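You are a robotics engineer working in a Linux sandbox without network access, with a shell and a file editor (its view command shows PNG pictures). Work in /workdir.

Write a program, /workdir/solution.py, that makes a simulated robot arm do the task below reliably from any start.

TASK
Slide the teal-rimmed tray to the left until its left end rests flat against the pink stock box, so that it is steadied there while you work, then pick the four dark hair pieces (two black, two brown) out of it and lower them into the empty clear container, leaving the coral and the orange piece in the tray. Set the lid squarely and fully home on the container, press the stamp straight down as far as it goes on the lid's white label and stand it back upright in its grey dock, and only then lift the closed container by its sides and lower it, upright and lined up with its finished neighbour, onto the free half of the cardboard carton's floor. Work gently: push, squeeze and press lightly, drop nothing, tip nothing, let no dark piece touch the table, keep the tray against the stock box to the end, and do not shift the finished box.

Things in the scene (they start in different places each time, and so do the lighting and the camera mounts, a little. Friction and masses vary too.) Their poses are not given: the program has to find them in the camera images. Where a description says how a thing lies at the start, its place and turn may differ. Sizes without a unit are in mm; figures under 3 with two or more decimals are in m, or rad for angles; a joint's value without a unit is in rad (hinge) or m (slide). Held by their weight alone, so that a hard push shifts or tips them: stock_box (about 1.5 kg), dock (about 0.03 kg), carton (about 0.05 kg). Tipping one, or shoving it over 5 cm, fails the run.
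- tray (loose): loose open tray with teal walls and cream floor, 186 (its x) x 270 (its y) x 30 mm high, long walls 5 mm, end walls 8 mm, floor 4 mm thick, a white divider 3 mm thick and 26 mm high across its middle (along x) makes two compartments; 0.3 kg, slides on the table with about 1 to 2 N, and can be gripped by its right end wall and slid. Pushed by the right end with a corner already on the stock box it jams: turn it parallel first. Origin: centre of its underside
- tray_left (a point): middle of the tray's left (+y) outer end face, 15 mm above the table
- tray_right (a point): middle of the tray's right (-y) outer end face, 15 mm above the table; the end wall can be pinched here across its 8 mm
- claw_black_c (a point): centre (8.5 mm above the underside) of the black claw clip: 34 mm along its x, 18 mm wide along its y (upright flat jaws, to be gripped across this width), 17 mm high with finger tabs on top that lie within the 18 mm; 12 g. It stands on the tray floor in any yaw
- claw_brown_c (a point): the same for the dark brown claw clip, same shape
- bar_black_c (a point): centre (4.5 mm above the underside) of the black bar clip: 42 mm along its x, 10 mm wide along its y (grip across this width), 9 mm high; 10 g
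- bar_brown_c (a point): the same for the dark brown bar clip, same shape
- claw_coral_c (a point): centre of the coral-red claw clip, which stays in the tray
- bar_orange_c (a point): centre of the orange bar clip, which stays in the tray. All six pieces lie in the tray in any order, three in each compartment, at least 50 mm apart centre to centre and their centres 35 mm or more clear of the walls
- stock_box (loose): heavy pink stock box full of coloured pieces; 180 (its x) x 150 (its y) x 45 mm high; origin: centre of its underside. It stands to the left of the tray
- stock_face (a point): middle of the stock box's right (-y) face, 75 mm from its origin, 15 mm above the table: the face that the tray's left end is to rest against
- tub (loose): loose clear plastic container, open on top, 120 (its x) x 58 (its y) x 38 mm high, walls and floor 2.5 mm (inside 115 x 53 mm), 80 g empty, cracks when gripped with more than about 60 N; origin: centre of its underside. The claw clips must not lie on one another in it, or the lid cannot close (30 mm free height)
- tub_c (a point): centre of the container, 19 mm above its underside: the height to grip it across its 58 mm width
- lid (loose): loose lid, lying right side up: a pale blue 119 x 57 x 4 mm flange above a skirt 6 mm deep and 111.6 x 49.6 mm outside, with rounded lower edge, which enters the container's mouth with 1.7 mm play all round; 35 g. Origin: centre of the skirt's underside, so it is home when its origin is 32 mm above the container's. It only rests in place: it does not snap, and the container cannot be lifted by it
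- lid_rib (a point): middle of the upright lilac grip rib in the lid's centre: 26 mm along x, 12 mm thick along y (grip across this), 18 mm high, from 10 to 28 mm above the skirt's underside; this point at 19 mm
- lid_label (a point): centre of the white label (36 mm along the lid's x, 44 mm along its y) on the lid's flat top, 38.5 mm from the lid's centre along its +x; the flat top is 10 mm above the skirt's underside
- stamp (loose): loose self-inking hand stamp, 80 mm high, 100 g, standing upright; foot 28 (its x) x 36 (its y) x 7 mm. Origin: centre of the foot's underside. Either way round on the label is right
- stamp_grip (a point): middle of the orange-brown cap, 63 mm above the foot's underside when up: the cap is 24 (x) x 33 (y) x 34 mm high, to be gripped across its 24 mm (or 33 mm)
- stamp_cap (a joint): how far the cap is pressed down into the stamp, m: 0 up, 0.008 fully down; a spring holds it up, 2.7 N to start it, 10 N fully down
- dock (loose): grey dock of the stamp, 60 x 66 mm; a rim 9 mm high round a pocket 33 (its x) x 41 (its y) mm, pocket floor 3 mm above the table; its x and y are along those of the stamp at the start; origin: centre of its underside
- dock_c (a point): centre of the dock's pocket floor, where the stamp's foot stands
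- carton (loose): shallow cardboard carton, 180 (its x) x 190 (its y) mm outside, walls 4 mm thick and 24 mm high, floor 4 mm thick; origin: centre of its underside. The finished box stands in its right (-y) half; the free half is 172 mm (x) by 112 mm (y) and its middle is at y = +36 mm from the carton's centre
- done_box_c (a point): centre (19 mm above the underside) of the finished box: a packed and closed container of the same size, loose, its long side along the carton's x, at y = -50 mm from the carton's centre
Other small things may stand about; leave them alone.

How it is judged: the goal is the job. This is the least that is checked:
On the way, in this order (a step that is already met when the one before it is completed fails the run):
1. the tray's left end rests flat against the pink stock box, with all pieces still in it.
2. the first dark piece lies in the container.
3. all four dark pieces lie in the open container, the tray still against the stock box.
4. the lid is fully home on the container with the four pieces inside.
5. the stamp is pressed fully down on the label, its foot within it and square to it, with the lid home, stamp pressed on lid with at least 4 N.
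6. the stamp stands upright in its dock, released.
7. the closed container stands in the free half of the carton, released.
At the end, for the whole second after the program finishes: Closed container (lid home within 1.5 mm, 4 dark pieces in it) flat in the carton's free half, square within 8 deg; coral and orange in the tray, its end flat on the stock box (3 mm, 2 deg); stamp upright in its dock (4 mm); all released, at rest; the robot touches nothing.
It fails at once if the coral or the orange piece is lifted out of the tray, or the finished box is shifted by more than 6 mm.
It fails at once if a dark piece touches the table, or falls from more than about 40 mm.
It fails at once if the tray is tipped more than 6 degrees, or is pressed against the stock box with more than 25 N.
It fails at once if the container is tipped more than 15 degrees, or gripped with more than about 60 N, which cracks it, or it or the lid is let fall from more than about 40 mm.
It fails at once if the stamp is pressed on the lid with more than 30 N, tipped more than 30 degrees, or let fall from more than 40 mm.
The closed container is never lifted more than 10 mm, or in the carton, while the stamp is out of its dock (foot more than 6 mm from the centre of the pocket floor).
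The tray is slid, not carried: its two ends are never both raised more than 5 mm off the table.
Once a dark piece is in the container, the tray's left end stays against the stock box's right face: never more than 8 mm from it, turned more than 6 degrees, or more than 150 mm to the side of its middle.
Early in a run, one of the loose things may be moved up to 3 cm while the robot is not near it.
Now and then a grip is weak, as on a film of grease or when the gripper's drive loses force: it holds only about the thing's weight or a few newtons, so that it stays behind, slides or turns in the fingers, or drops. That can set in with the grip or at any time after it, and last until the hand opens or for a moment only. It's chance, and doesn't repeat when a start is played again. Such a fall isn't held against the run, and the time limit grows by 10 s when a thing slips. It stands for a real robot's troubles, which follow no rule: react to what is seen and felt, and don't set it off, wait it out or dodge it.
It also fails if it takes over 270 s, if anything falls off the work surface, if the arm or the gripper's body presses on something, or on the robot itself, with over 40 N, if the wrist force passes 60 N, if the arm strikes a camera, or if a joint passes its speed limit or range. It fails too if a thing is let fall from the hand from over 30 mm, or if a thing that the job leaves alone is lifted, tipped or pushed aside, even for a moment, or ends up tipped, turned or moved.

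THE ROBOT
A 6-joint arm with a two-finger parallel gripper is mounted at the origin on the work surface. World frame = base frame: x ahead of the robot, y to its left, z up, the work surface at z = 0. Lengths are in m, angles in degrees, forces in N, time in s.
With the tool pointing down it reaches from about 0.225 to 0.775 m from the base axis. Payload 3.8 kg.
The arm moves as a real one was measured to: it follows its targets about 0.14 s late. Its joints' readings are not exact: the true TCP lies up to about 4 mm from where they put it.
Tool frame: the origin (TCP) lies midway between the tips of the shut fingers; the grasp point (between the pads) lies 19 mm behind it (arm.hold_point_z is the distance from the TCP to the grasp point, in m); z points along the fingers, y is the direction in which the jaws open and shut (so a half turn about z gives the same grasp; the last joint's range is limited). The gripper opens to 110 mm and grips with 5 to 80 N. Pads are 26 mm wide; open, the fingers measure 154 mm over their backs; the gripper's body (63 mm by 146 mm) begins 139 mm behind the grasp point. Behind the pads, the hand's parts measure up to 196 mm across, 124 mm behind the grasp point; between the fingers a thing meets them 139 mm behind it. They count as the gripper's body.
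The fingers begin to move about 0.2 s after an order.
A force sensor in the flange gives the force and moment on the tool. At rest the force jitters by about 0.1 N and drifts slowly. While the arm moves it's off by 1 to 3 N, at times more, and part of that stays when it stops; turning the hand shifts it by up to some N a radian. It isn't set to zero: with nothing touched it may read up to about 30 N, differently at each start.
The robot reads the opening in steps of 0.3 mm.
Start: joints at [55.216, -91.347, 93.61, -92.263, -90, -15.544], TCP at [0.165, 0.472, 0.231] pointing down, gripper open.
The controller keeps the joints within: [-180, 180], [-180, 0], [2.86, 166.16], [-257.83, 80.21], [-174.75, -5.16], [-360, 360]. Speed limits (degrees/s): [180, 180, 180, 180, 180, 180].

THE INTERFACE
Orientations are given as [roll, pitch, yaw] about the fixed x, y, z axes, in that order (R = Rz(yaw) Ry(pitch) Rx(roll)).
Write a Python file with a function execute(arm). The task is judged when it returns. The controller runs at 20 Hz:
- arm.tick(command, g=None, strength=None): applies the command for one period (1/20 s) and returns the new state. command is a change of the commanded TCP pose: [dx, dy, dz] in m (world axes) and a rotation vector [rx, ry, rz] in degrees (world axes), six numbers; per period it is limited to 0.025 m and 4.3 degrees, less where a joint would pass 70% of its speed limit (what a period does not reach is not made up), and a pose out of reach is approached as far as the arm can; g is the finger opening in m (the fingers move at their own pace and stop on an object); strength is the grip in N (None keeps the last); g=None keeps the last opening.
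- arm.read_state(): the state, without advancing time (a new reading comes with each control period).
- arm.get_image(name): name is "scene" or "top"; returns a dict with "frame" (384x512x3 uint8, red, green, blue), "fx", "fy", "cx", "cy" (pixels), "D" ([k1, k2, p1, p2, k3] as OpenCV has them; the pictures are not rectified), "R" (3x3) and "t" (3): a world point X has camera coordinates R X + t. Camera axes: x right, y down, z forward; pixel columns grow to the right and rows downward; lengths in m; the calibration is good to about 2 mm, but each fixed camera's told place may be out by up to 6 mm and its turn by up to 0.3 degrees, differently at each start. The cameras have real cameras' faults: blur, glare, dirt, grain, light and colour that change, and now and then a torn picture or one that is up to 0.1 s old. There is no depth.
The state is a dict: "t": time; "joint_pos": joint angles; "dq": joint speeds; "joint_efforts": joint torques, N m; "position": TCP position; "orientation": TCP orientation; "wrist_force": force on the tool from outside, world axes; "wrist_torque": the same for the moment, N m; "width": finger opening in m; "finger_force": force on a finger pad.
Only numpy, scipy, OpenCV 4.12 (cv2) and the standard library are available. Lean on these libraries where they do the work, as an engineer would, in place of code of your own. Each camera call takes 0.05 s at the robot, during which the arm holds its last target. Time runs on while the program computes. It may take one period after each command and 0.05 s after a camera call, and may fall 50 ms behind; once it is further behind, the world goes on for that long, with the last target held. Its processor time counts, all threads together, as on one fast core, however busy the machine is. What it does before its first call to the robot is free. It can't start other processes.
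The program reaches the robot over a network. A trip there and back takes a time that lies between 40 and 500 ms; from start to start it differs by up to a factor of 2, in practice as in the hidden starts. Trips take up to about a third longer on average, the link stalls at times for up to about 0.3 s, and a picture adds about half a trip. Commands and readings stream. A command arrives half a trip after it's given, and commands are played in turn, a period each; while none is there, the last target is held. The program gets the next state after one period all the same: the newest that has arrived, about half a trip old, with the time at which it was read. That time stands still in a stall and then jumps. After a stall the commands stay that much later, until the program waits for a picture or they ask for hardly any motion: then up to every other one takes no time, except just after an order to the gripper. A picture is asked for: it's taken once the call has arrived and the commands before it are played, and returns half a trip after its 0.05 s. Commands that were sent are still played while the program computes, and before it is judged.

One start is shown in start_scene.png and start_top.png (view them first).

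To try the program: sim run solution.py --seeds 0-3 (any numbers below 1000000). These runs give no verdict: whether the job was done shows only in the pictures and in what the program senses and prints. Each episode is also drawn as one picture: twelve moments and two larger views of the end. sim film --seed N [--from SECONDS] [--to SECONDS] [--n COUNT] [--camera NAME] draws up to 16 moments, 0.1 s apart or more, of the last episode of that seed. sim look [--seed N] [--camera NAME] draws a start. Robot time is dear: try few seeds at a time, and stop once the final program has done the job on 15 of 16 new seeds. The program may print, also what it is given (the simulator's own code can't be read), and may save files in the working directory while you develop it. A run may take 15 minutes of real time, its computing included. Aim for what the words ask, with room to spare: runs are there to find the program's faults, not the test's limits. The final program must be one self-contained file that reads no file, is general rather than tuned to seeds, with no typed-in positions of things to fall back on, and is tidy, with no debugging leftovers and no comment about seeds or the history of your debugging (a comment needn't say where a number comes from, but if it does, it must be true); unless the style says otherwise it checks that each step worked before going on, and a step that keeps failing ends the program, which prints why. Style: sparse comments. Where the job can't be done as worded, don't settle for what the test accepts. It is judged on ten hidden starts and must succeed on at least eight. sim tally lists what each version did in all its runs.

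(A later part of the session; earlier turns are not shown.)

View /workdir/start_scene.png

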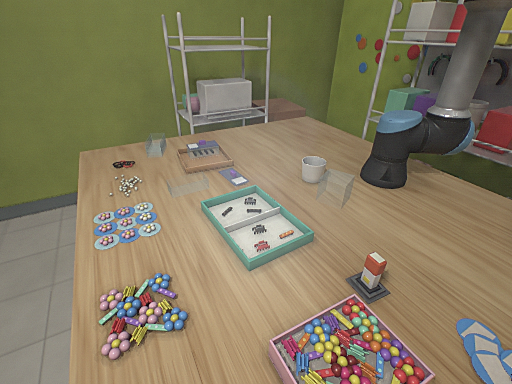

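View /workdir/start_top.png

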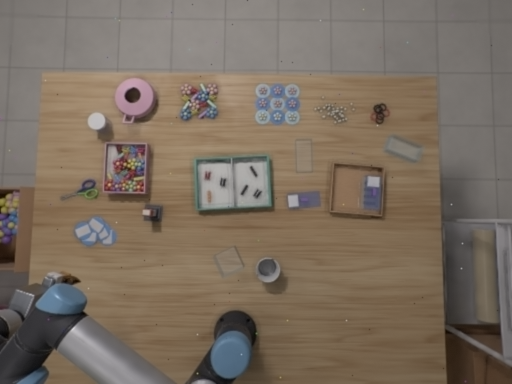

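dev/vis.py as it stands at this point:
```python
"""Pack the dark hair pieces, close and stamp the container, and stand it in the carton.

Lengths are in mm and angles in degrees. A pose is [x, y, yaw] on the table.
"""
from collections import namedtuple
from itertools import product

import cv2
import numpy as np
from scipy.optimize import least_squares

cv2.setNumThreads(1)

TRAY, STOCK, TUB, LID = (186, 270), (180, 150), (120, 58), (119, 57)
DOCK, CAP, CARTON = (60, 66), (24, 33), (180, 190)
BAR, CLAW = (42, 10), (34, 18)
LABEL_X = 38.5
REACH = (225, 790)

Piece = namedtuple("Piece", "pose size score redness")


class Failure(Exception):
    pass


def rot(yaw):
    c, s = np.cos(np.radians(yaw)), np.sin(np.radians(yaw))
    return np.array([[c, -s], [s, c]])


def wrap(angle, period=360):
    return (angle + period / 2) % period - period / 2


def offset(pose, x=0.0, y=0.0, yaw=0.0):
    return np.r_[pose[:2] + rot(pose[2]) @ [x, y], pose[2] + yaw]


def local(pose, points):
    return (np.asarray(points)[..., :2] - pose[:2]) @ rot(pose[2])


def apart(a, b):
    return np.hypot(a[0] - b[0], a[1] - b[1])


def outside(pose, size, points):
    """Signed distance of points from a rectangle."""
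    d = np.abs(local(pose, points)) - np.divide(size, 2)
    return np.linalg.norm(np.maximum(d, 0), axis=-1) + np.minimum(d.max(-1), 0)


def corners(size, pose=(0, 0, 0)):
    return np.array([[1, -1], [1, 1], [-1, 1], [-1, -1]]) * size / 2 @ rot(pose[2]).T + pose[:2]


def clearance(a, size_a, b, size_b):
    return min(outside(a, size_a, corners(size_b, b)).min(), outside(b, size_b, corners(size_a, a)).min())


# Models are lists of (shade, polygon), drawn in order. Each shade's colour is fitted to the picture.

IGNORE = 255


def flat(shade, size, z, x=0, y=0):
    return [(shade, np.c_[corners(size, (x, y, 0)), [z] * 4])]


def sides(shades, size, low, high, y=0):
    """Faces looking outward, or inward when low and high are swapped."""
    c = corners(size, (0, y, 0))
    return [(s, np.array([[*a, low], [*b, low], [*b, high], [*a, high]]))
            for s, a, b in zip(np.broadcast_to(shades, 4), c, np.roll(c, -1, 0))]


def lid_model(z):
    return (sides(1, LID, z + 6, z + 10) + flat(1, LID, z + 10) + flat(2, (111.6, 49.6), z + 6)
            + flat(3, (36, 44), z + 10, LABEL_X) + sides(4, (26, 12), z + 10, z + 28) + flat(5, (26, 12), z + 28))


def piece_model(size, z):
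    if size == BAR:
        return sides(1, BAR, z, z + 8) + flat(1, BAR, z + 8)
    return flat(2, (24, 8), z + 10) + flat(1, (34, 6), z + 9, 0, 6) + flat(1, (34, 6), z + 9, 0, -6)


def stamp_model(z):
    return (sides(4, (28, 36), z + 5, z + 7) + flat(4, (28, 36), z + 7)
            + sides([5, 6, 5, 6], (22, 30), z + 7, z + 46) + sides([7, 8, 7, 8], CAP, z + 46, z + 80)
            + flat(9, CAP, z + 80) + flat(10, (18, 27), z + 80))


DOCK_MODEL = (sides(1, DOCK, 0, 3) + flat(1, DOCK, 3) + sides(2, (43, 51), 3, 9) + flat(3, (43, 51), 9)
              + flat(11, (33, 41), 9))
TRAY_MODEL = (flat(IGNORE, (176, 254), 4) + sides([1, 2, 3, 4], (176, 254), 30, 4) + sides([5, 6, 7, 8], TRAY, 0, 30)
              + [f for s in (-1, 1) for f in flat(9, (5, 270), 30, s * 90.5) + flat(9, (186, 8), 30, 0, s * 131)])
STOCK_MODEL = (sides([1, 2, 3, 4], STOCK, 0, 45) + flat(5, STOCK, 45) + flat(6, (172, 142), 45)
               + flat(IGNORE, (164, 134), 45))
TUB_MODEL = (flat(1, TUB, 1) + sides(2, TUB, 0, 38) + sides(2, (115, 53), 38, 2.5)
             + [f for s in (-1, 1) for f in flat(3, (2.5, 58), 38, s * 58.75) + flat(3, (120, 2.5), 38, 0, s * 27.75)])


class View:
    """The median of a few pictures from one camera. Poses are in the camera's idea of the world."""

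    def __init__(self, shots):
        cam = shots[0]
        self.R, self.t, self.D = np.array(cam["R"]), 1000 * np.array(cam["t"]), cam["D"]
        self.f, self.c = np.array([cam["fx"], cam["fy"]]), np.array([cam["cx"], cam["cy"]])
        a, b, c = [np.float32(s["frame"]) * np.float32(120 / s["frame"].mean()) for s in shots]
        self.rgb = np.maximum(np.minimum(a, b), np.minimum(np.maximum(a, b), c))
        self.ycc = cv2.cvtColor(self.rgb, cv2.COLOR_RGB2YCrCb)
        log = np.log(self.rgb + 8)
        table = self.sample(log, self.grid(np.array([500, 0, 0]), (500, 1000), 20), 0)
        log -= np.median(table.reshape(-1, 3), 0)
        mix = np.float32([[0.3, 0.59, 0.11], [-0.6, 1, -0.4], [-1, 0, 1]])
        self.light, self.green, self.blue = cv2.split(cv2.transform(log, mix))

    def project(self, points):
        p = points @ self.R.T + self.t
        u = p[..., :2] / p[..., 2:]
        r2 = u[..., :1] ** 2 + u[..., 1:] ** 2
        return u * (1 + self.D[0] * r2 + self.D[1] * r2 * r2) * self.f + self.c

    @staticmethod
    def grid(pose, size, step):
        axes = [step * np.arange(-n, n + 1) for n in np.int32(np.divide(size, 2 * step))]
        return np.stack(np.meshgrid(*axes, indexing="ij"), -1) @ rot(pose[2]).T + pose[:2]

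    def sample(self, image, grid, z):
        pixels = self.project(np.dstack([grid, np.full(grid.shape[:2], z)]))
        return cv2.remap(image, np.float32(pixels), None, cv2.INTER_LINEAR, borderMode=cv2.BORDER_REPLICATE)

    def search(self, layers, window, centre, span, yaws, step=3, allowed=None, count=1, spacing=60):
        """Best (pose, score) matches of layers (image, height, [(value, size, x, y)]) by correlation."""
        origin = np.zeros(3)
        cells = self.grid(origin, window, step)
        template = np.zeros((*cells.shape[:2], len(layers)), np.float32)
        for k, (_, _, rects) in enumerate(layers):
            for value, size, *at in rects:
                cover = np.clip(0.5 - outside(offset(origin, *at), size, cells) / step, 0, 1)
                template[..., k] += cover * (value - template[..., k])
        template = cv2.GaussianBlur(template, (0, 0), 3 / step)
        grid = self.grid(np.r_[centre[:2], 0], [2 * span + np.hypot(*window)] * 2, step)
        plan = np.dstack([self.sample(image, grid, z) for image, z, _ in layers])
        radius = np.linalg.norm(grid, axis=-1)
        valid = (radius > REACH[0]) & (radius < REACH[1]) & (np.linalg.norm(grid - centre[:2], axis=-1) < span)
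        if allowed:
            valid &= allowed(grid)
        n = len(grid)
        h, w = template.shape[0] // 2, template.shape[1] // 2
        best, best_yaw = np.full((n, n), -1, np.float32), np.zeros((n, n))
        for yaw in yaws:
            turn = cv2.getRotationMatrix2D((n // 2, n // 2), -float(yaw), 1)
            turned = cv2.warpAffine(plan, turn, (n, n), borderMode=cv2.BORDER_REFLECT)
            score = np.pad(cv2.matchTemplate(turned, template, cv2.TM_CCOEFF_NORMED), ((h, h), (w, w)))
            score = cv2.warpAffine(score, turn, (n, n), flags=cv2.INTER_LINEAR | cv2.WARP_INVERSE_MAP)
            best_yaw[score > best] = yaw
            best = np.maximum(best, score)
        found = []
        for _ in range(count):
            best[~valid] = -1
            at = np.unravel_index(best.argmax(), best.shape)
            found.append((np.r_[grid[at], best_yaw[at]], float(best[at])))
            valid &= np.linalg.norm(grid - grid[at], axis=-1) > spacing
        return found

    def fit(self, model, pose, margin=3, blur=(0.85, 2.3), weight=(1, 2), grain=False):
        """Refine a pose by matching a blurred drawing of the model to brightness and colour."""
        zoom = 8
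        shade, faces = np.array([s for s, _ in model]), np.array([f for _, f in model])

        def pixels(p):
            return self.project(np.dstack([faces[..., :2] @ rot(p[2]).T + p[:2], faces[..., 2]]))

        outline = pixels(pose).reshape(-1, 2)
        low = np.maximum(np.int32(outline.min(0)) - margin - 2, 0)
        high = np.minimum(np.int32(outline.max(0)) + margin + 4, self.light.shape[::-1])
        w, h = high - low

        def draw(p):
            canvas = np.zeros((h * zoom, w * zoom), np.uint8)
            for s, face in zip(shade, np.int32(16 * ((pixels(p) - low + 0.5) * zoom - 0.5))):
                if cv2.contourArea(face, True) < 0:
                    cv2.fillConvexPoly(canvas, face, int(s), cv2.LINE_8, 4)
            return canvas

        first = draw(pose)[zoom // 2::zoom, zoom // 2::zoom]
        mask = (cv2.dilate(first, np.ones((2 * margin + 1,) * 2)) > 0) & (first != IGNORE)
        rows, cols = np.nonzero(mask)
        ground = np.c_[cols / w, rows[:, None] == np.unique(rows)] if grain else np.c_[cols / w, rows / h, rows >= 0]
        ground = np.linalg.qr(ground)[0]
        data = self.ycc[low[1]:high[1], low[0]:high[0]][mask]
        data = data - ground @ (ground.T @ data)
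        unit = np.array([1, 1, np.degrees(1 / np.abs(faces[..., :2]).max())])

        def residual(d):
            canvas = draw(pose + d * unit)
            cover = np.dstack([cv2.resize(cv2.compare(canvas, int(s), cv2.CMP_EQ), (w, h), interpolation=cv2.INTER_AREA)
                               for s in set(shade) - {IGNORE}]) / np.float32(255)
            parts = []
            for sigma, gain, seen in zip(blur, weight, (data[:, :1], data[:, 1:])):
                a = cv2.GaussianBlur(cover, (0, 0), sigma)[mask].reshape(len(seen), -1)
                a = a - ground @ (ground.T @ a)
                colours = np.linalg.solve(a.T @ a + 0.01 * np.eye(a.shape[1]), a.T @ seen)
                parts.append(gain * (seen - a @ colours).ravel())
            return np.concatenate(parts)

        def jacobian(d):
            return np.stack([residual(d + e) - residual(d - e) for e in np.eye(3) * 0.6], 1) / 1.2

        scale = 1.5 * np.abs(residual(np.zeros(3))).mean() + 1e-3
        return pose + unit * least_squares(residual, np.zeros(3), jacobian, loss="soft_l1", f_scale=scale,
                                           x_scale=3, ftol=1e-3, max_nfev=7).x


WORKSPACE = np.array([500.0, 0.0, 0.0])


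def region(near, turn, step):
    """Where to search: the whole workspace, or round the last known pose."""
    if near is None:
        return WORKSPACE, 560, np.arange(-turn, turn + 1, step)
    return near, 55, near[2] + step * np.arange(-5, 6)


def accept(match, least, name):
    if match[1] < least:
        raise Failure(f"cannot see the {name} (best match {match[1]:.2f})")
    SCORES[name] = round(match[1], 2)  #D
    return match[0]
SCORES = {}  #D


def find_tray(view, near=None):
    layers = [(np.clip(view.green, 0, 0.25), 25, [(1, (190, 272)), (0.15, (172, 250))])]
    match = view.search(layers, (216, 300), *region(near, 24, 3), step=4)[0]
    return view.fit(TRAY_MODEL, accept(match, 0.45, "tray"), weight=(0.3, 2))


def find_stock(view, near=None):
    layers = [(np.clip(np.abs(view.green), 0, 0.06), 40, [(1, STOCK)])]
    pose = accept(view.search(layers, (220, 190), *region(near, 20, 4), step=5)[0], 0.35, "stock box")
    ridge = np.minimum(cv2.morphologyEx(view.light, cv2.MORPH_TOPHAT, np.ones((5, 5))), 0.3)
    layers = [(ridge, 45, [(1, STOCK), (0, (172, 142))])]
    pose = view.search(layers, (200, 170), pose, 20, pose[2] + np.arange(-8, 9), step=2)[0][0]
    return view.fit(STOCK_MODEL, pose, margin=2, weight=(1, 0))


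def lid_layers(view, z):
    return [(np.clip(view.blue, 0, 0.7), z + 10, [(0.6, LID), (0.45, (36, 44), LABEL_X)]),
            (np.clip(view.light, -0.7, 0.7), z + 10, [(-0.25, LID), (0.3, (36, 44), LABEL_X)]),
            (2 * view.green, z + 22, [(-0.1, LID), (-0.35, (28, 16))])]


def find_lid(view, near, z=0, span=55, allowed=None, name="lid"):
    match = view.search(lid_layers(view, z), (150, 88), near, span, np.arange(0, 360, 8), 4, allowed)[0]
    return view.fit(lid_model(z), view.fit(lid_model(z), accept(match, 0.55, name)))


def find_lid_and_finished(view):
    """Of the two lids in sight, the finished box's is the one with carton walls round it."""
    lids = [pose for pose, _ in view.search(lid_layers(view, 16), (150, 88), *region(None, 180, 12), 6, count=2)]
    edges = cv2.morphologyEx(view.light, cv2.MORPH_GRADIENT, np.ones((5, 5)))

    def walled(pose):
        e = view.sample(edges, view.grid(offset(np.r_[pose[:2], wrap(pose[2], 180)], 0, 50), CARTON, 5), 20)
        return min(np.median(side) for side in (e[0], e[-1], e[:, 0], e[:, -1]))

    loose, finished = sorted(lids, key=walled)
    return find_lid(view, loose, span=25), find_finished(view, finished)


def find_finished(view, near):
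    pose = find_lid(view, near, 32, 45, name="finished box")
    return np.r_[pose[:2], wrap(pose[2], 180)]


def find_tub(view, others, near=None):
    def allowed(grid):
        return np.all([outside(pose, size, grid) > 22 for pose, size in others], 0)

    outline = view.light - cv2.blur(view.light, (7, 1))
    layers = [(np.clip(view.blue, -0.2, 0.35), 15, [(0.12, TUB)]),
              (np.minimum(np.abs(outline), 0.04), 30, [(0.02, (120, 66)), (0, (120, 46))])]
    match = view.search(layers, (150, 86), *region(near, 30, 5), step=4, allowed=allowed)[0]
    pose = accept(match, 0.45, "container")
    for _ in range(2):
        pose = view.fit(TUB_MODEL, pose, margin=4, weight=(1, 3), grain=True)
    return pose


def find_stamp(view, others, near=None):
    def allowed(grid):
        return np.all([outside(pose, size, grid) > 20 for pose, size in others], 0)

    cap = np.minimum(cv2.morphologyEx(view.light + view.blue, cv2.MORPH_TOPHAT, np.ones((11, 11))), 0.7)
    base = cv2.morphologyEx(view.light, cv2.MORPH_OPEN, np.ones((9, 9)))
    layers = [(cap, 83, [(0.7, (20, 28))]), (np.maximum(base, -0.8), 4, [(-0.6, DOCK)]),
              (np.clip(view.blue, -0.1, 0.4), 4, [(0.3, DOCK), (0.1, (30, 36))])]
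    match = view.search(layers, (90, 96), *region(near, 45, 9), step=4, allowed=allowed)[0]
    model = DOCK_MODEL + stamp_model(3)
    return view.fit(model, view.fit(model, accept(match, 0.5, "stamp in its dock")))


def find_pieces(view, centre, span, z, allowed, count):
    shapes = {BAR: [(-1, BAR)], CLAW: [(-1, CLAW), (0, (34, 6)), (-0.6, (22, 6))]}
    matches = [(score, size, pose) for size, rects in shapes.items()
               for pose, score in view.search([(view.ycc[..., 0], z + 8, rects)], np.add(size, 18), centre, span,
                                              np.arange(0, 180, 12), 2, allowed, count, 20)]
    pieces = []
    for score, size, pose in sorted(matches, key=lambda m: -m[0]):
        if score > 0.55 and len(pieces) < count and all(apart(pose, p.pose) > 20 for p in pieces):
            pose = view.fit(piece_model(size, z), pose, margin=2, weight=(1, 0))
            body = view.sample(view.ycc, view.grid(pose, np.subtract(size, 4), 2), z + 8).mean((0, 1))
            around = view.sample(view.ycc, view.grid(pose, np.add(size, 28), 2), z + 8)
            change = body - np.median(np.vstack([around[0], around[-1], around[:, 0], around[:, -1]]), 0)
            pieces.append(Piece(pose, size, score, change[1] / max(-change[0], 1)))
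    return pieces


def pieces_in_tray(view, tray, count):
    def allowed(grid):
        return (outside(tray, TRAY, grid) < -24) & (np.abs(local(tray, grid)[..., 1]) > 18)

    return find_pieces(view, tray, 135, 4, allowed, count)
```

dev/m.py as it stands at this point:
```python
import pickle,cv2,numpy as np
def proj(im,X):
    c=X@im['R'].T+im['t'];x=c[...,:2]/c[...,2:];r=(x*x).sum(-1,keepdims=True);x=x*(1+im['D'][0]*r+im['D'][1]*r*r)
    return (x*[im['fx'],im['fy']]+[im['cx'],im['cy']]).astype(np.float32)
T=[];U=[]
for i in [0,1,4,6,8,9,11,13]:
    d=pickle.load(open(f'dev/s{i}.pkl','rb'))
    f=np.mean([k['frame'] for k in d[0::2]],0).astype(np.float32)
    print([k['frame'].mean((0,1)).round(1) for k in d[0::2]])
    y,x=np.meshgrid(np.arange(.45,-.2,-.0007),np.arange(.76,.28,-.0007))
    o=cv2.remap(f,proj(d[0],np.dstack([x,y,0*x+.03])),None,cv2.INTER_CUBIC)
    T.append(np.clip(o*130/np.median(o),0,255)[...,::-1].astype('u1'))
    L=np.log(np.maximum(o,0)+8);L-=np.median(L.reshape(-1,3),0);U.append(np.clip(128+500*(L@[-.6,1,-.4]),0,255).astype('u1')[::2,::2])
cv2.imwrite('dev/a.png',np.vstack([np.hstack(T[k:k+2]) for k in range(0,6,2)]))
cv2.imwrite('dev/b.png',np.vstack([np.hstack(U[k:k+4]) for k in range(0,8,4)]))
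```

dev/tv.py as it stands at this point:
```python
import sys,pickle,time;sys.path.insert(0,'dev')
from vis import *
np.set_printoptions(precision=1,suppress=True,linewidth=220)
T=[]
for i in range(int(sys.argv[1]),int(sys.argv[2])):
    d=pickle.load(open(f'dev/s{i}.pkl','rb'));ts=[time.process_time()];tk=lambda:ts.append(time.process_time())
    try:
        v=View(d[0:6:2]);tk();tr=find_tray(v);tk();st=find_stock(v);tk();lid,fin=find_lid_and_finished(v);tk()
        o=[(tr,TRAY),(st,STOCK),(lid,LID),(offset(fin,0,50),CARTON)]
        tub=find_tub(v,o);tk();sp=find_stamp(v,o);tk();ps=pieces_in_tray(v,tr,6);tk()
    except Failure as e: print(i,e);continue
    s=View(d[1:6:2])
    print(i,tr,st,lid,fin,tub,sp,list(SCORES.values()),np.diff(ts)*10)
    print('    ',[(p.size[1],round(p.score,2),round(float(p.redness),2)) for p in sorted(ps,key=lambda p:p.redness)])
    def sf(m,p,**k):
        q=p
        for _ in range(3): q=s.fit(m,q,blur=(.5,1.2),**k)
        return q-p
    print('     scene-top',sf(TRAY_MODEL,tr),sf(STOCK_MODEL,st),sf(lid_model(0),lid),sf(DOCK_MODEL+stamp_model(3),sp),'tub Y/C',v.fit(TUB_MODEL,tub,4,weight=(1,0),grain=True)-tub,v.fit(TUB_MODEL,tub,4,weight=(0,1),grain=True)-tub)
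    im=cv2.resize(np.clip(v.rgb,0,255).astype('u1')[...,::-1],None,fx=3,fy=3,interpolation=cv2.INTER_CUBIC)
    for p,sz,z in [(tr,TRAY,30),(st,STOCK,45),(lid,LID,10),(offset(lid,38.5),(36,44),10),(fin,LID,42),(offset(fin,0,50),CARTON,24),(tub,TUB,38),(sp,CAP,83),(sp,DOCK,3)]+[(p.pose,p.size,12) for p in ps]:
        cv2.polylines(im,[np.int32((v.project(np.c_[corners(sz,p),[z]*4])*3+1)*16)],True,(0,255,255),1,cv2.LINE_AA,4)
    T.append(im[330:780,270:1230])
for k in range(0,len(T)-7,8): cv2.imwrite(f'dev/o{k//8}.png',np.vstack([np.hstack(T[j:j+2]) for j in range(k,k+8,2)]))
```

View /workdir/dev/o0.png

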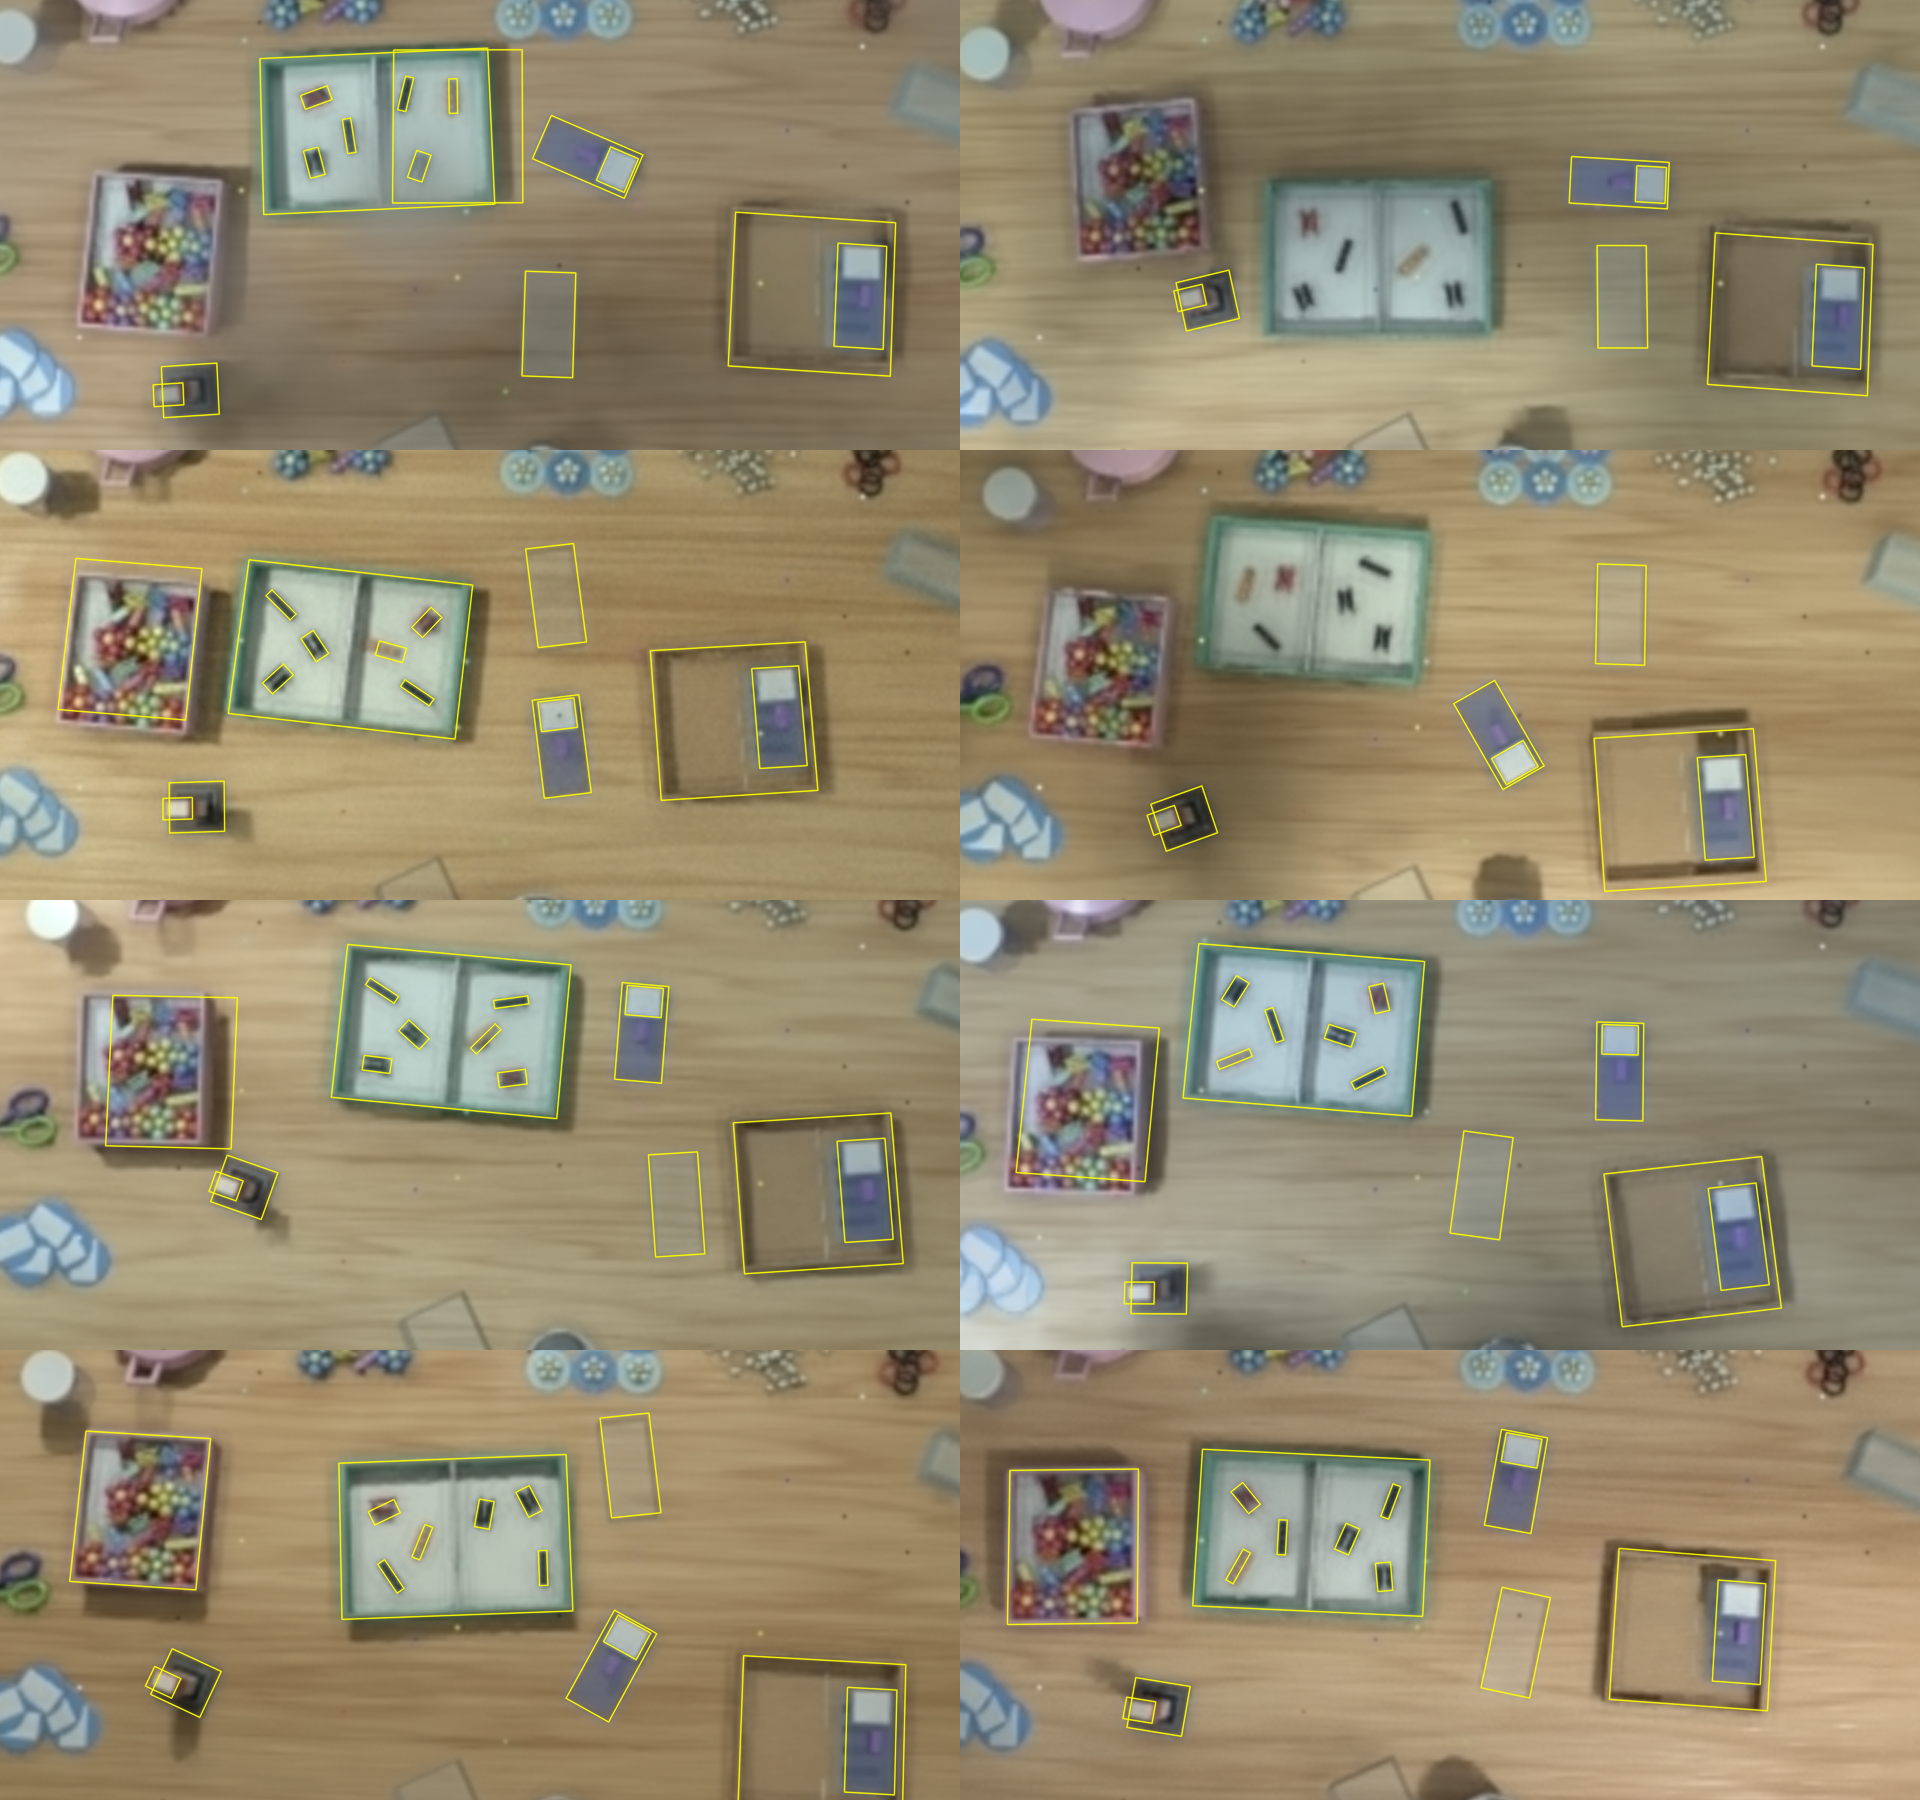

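```bash
cd /workdir; python3 - <<'E'
s=open('dev/vis.py').read()
s=s.replace("""        radius = np.linalg.norm(grid, axis=-1)
""","""        # A little noise keeps featureless areas from matching.
        plan += 0.012 * np.random.default_rng(0).standard_normal(plan.shape, np.float32)
        radius = np.linalg.norm(grid, axis=-1)
""")
a=s.index("def find_stock");b=s.index("def lid_layers")
s=s[:a]+'''def find_stock(view, tray, near=None):
    busy = np.minimum(cv2.morphologyEx(view.light, cv2.MORPH_GRADIENT, np.ones((3, 3))), 0.3)
    pink = np.clip(-4 * view.green, 0, 0.3)
    layers = [(busy, 40, [(0.3, STOCK)]), (pink, 40, [(0.3, STOCK), (0.15, (150, 120))])]
    match = view.search(layers, (220, 190), *region(near, 20, 5), 6, lambda grid: local(tray, grid)[..., 1] > 150)[0]
    pose = accept(match, 0.4, "stock box")
    ridge = np.minimum(cv2.morphologyEx(view.light, cv2.MORPH_TOPHAT, np.ones((5, 5))), 0.3)
    layers = [(ridge, 45, [(0.4, STOCK), (0, (172, 142)), (0.08, (156, 126))]),
              (pink, 40, [(0.12, STOCK), (0.06, (150, 120))])]
    pose = view.search(layers, (204, 174), pose, 24, pose[2] + np.arange(-9, 10, 1.5), step=2)[0][0]
    return view.fit(STOCK_MODEL, pose, margin=2, weight=(1, 0))


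'''+s[b:]
open('dev/vis.py','w').write(s)
E
sed -i 's/find_stock(v)/find_stock(v,tr)/' dev/tv.py
cat > dev/m.py <<'E'
import sys,pickle,time;sys.path.insert(0,'dev')
import vis
from vis import *
np.set_printoptions(precision=2,suppress=True,linewidth=220)
ls=vis.least_squares;C=[0]
def L(f,*a,**k):
    r=ls(f,*a,**k);C[0]=np.sqrt((r.fun**2).mean());return r
vis.least_squares=L
A=[]
for i in range(20):
    d=pickle.load(open(f'dev/s{i}.pkl','rb'));v=View(d[0:6:2]);lid,fin=find_lid_and_finished(v);tr=find_tray(v)
    o=[]
    for m,p in((lid_model(0),lid),(TRAY_MODEL,tr)):
        a=v.fit(m,p,weight=(1,0));b=v.fit(m,p,5,weight=(0,1));o+=[v.project(np.r_[b[:2],10])-v.project(np.r_[a[:2],10]),[b[2]-a[2]]]
    r=[];q=[]
    for s in(.5,.65,.8,.95,1.1,1.3): v.fit(lid_model(0),lid,weight=(1,0),blur=(s,2));r.append(C[0])
    for s in(1.2,1.6,2,2.4,2.8): v.fit(lid_model(0),lid,5,weight=(0,1),blur=(1,s));q.append(C[0])
    A.append(np.concatenate(o));print(i,A[-1],np.array(r),np.array(q))
print(np.median(A,0))
E
export OMP_NUM_THREADS=1 OPENBLAS_NUM_THREADS=1; python3 dev/m.py;  python3 dev/tv.py 0 20 | grep -v '\[(' 
```

```text
0 [-0.02  0.05  0.16  0.47 -0.1   0.14] [2.76 2.67 2.81 2.98 3.22 3.58] [0.98 0.61 0.38 0.45 0.67]
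1 [ 0.    0.37  2.48 -1.15  0.82 -0.09] [2.48 2.43 2.49 2.61 2.75 2.95] [1.04 0.66 0.41 0.43 0.62]
2 [ 0.05  0.09 -0.41 -1.93 -0.88 -0.04] [3.14 3.01 3.14 3.38 3.68 4.11] [1.2  0.79 0.54 0.53 0.7 ]
3 [ 0.05 -0.26 -0.95  1.32 -0.26  0.35] [3.54 3.48 3.61 3.79 4.03 4.39] [1.18 0.72 0.38 0.39 0.63]
4 [-0.03  0.16 -0.18  0.41  0.36  0.15] [3.44 3.38 3.51 3.72 3.95 4.3 ] [1.09 0.68 0.39 0.38 0.58]
5 [-0.05  0.14 -0.78 -1.58 -0.55  0.73] [3.05 2.97 3.07 3.25 3.47 3.82] [0.99 0.62 0.37 0.41 0.61]
6 [ 0.02  0.13  0.02 -0.05 -0.81  0.2 ] [2.93 2.89 3.02 3.24 3.49 3.84] [1.08 0.67 0.37 0.39 0.61]
7 [-0.05  0.09  0.05  1.81  1.14  0.42] [3.79 3.72 3.83 4.02 4.26 4.6 ] [1.09 0.66 0.37 0.38 0.6 ]
8 [ 0.01 -0.09 -0.12 -0.81 -0.81  1.28] [3.66 3.68 3.9  4.22 4.57 5.11] [1.22 0.8  0.55 0.59 0.8 ]
9 [-0.16 -0.05  1.4   0.05  0.14 -0.22] [2.57 2.48 2.5  2.56 2.64 2.8 ] [1.04 0.69 0.47 0.48 0.64]
10 [-0.05 -0.02  0.38 -0.39 -1.47  0.65] [2.64 2.45 2.41 2.44 2.53 2.7 ] [1.09 0.67 0.38 0.37 0.57]
11 [-0.01  0.27  0.59  0.23  0.11 -0.21] [2.71 2.68 2.77 2.91 3.06 3.27] [0.82 0.51 0.33 0.37 0.52]
12 [-0.1  -0.03 -0.5  -2.29 -0.79 -0.4 ] [3.61 3.58 3.7  3.86 4.08 4.42] [1.05 0.66 0.41 0.47 0.68]
13 [ 0.08 -0.08  0.07 -1.23 -0.98 -0.03] [2.98 2.81 2.87 3.04 3.28 3.62] [1.06 0.68 0.48 0.55 0.74]
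14 [-0.03 -0.11  0.06 -0.56  0.79 -0.11] [2.75 2.69 2.79 2.96 3.21 3.54] [0.91 0.57 0.35 0.37 0.53]
15 [-0.2   0.1  -0.5   0.06  0.5  -1.45] [3.54 3.46 3.66 3.96 4.29 4.75] [1.04 0.64 0.4  0.44 0.64]
16 [-0.16 -0.14 -0.47 -0.57 -0.08  0.02] [2.74 2.7  2.87 3.13 3.45 3.89] [0.98 0.59 0.32 0.31 0.5 ]
17 [-0.12  0.07 -0.64 -0.1  -0.11  0.15] [2.71 2.65 2.75 2.93 3.17 3.5 ] [0.96 0.57 0.29 0.33 0.55]
18 [ 0.09 -0.1   0.34  0.94  0.13 -0.22] [3.04 3.14 3.32 3.55 3.8  4.12] [1.04 0.6  0.27 0.33 0.58]
19 [ 0.04 -0.01  0.29  0.88 -0.64  0.61] [3.72 3.53 3.63 3.89 4.13 4.51] [1.05 0.62 0.34 0.39 0.62]
[-0.02  0.02  0.03 -0.08 -0.11  0.08]
0 [638.8  80.2   2.2] [493.9 340.6  -4.8] [ 609.5 -169.4  246. ] [ 440.  -479.2   -4.2] [ 410.9 -119.6   -2.4] [335.7 302.7   3.4] [0.7, 0.42, 0.93, 0.79, 0.91, 0.75] [0.1 3.  1.5 3.9 2.6 3.1 0.9]
     scene-top [-8.8 -4.3  0.5] [4.9 6.3 0.2] [-9.4 -5.2  0.3] [ 1.1 -4.2  6.5] tub Y/C [ 0.1  0.  -0.5] [-0.3 -0.2  0.2]
1 [487.6  47.4  -0.3] [582.4 331.9   4.4] [ 572.8 -244.1  265.4] [ 404.8 -490.6   -5.3] [ 434.1 -238.2   -1.2] [440.3 256.9  12.3] [0.76, 0.5, 0.92, 0.82, 0.86, 0.78] [0.1 2.5 2.2 3.9 2.6 3.1 0.9]
     scene-top [ 8.2 -3.9 -0.4] [-5.1  0.6 -3.3] [8.8 0.3 0.2] [ 6.  -6.7 -2.9] tub Y/C [ 2.7 -2.6 -3.4] [0.7 0.3 0.4]
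2 [557.8 114.9  -5.5] [548.  373.9  -3.8] [ 446.5 -138.9    7.7] [ 484.  -395.1    4.3] [ 625.5 -127.9    7.8] [366.8 298.3   2.7] [0.71, 0.48, 0.93, 0.84, 0.87, 0.85] [0.1 2.7 1.8 4.3 2.4 3.2 0.9]
     scene-top [-2.8  7.6  0.6] [-2.5 -3.9 -0.1] [-4.1 11.6  0.3] [-5.   2.4 -1. ] tub Y/C [ 1.9 -1.3  0.2] [-2.3  0.6  0.1]
3 [618.8 131.7  -3.7] [534.5 357.5  -5.5] [459.  -91.1 210.4] [ 375.6 -355.     4. ] [ 602.  -234.4   -1.2] [353.5 288.4  20.5] [0.74, 0.47, 0.94, 0.76, 0.85, 0.84] [0.1 2.4 2.1 3.9 2.6 3.1 0.9]
     scene-top [2.1 3.3 0.2] [3.5 2.8 0.2] [ 1.9 -2.8  0.4] [-2.5 -0.8  0.8] tub Y/C [-1.1  0.6  0.1] [ 1.3 -1.3 -0.3]
4 [617.4  23.3  -4.1] [557.8 376.7   0.5] [ 623.6 -206.9   -3.6] [ 437.9 -468.3    4.8] [ 416.4 -249.8    5. ] [424.8 272.4 -17.7] [0.75, 0.45, 0.92, 0.85, 0.83, 0.79] [0.1 3.5 2.3 4.4 2.8 3.6 0.9]
     scene-top [2.3 8.3 0.4] [-15.6  11.9   5.1] [0.  7.2 0.1] [-0.4  3.8 -1.4] tub Y/C [ 2.1 -1.9  0. ] [-0.1  0.7 -0.3]
5 [630.7 121.1  -5.4] [529.2 389.2  -2.4] [ 578.4 -255.3   -2.3] [ 378.  -383.2    5.4] [442.7 -85.   -8.7] [327.3 298.6  -1.1] [0.75, 0.5, 0.94, 0.84, 0.9, 0.76] [0.1 3.1 2.  4.1 2.7 3.1 1. ]
     scene-top [3.4 1.1 0.4] [ 1.4 -0.7  0.6] [ 4.7 -3.4  0.5] [-0.1 -2.5  1. ] tub Y/C [-3.   3.2 -2.4] [ 0.1 -0.5  0.4]
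6 [565.4  15.4   3.7] [578.6 362.1  -3.8] [ 419.3 -173.6  332.6] [ 341.2 -468.7   -1.6] [ 654.4 -188.5    7.6] [383.9 333.  -22.6] [0.78, 0.5, 0.93, 0.88, 0.87, 0.79] [0.1 2.4 2.2 4.5 2.5 3.7 1.2]
     scene-top [ 0.9  3.6 -0.1] [-4.9  9.3 -0.6] [-3.   4.7  0.6] [-2.1  3.7  3.7] tub Y/C [ 1.6 -1.3 -0.1] [-2.2  1.6 -0.4]
7 [568.1 104.9  -1.2] [544.5 354.6   1.8] [ 639.2 -136.7  351.2] [ 461.9 -400.4   -2.9] [ 443.9 -137.7  -10.7] [357.6 284.2  -7.8] [0.76, 0.45, 0.93, 0.78, 0.86, 0.85] [0.1 2.2 2.  4.1 2.9 3.1 0.9]
     scene-top [ 0.5  2.  -0.4] [1.1 0.4 0.3] [2.4 2.4 0.1] [ 5.   1.8 -0.9] tub Y/C [ 0.9 -1.7 -0.2] [-0.9  1.6  0.1]
8 [462.6  11.2  -1.4] [569.8 356.8  -2.5] [ 383.1 -233.8  290.6] [ 581.6 -367.8   -5.3] [ 668.2 -164.9   -2.8] [338.3 341.1 -14.7] [0.76, 0.46, 0.9, 0.81, 0.68, 0.8] [0.1 3.1 2.3 4.2 2.9 4.6 1. ]
     scene-top [ 4.9  2.4 -0.3] [2.3 2.9 2.3] [ 5.8  2.2 -0.5] [5.2 3.5 2.9] tub Y/C [-4.4  1.3  0.3] [ 1.5 -1.   0. ]
9 [651.7  95.9   4.9] [594.2 385.5   1.3] [ 406.  -238.   194.5] [ 539.2 -460.1    1.8] [ 601.8 -131.6   -9.2] [368.  370.3 -10.1] [0.76, 0.44, 0.9, 0.81, 0.86, 0.7] [0.1 3.1 2.1 3.8 3.  4.5 1.5]
     scene-top [-8.8  3.2  0.1] [-6.7  0.2  1.6] [-7.4  5.3  1. ] [-11.8  -0.4  -4.3] tub Y/C [ 1.1 -0.9 -0.7] [-1.5  0.4  0.1]
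10 [551.4  98.2   3.6] [569.  342.2  -5.3] [ 430.3 -150.8   -3.7] [ 493.5 -384.5    3.6] [ 622.9 -129.9   -3. ] [360.  282.6  -3.9] [0.75, 0.46, 0.87, 0.8, 0.87, 0.79] [0.1 2.  2.2 4.3 2.9 3.8 1. ]
     scene-top [-0.   4.6  0.3] [-1.9  6.5  2.5] [0.7 4.3 0.3] [-0.5  3.1 -1.6] tub Y/C [-3.7  1.1  1.5] [ 0.8 -0.3 -0.1]
11 cannot see the stock box (best match 0.36)
12 [637.4 133.6  -4.9] [566.2 362.4  -3.6] [460.7 -65.1 215.1] [ 513.8 -446.7    6.1] [ 576.  -132.8   -8.7] [307.8 318.1   8.3] [0.74, 0.46, 0.93, 0.76, 0.9, 0.84] [0.1 2.3 2.1 4.1 2.5 3.2 1.1]
     scene-top [-1.3 -3.4  0.4] [ 0.1 -0.3  0.5] [1.  0.7 0. ] [ 2.8 -0.1  1.5] tub Y/C [ 0.6 -1.4  0.1] [-1.5  0.8  0.1]
13 [559.4  49.1  -5.6] [493.5 326.9  -3.1] [ 595.4 -163.1  171.9] [ 565.1 -441.7   -0.6] [ 428.7 -217.1   10. ] [318.8 289.5   9.2] [0.75, 0.51, 0.93, 0.85, 0.83, 0.76] [0.1 3.2 2.7 4.1 2.7 3.1 0.9]
     scene-top [-6.   0.3 -0.1] [-10.1   2.3   1.2] [-8.7 -3.1 -0.5] [-8.  -2.   2.8] tub Y/C [0.6 1.6 0.5] [-1.  -1.5  0. ]
14 [470.7  24.    2.7] [563.8 347.1   2. ] [ 376.4 -216.4  228.5] [ 488.4 -508.6   -3.9] [ 552.5 -253.1    7.8] [393.2 265.1   8.2] [0.76, 0.47, 0.91, 0.81, 0.82, 0.82] [0.1 3.2 1.9 4.8 2.8 3.2 0.9]
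     scene-top [6.7 0.2 0.1] [3.7 2.5 3.5] [5.  4.5 0.4] [ 3.  -1.8 -1.4] tub Y/C [ 1.8 -1.  -0.1] [-2.   1.9  0.3]
15 [558.7  65.7   3.7] [515.5 334.9  -1.5] [ 387.5 -226.    84.6] [ 588.2 -368.2    4.6] [ 582.9 -152.6   12.1] [340.8 305.9  20.9] [0.71, 0.52, 0.91, 0.79, 0.9, 0.81] [0.1 2.3 1.9 4.  2.9 3.5 0.9]
     scene-top [ 7.6 11.   0.5] [ 1.8 -2.9  1.5] [10.6 20.9  0.2] [10.6 11.4 -0.5] tub Y/C [ 2.  -2.4 -1.3] [-0.7  0.6  0.4]
16 [537.2  39.   -1.6] [582.2 376.2  -7.1] [ 386.9 -213.   273.7] [ 483.8 -475.6   -2.3] [ 521.1 -180.1  -11. ] [393.  335.1 -19.6] [0.74, 0.45, 0.94, 0.8, 0.86, 0.8] [0.1 2.7 2.2 4.1 3.3 3.5 0.9]
     scene-top [ 0.9 -1.3 -0.2] [-8.3 17.3  5.3] [ 1.8  6.  -0.7] [ 1.  -3.2 -2.4] tub Y/C [ 1.2 -2.1  0.4] [-0.8  1.5 -0.4]
17 cannot see the stock box (best match 0.39)
18 [568.  111.5   0.7] [545.4 380.5  -4.1] [ 629.4 -148.2  352.8] [ 425.6 -387.5   -2.5] [ 450.8 -125.7   -7.6] [358.8 299.4 -16.7] [0.7, 0.52, 0.93, 0.81, 0.85, 0.77] [0.1 2.5 1.7 5.  3.  3.3 1. ]
     scene-top [ 2.5  5.  -0. ] [3.7 1.8 0.3] [-0.2  5.9 -0.4] [3.4 2.5 3.2] tub Y/C [-0.1  1.4 -0.8] [-0.5 -1.   0.4]
19 [544.  123.6   0.5] [544.  359.9  -1.3] [ 453.8 -135.4    0.2] [ 437.9 -387.     0.9] [ 617.7 -143.     7.9] [364.7 289.5   1.1] [0.72, 0.46, 0.93, 0.78, 0.89, 0.84] [0.1 3.5 2.9 5.7 3.8 4.4 1.3]
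     scene-top [-3.4 -4.   0.1] [-1.6 -1.5 -2.5] [-6.7 -3.6  0.5] [-6.2 -1.5 -0.2] tub Y/C [-0.7  0.2  0.6] [ 3.2 -1.3 -0.4]
```

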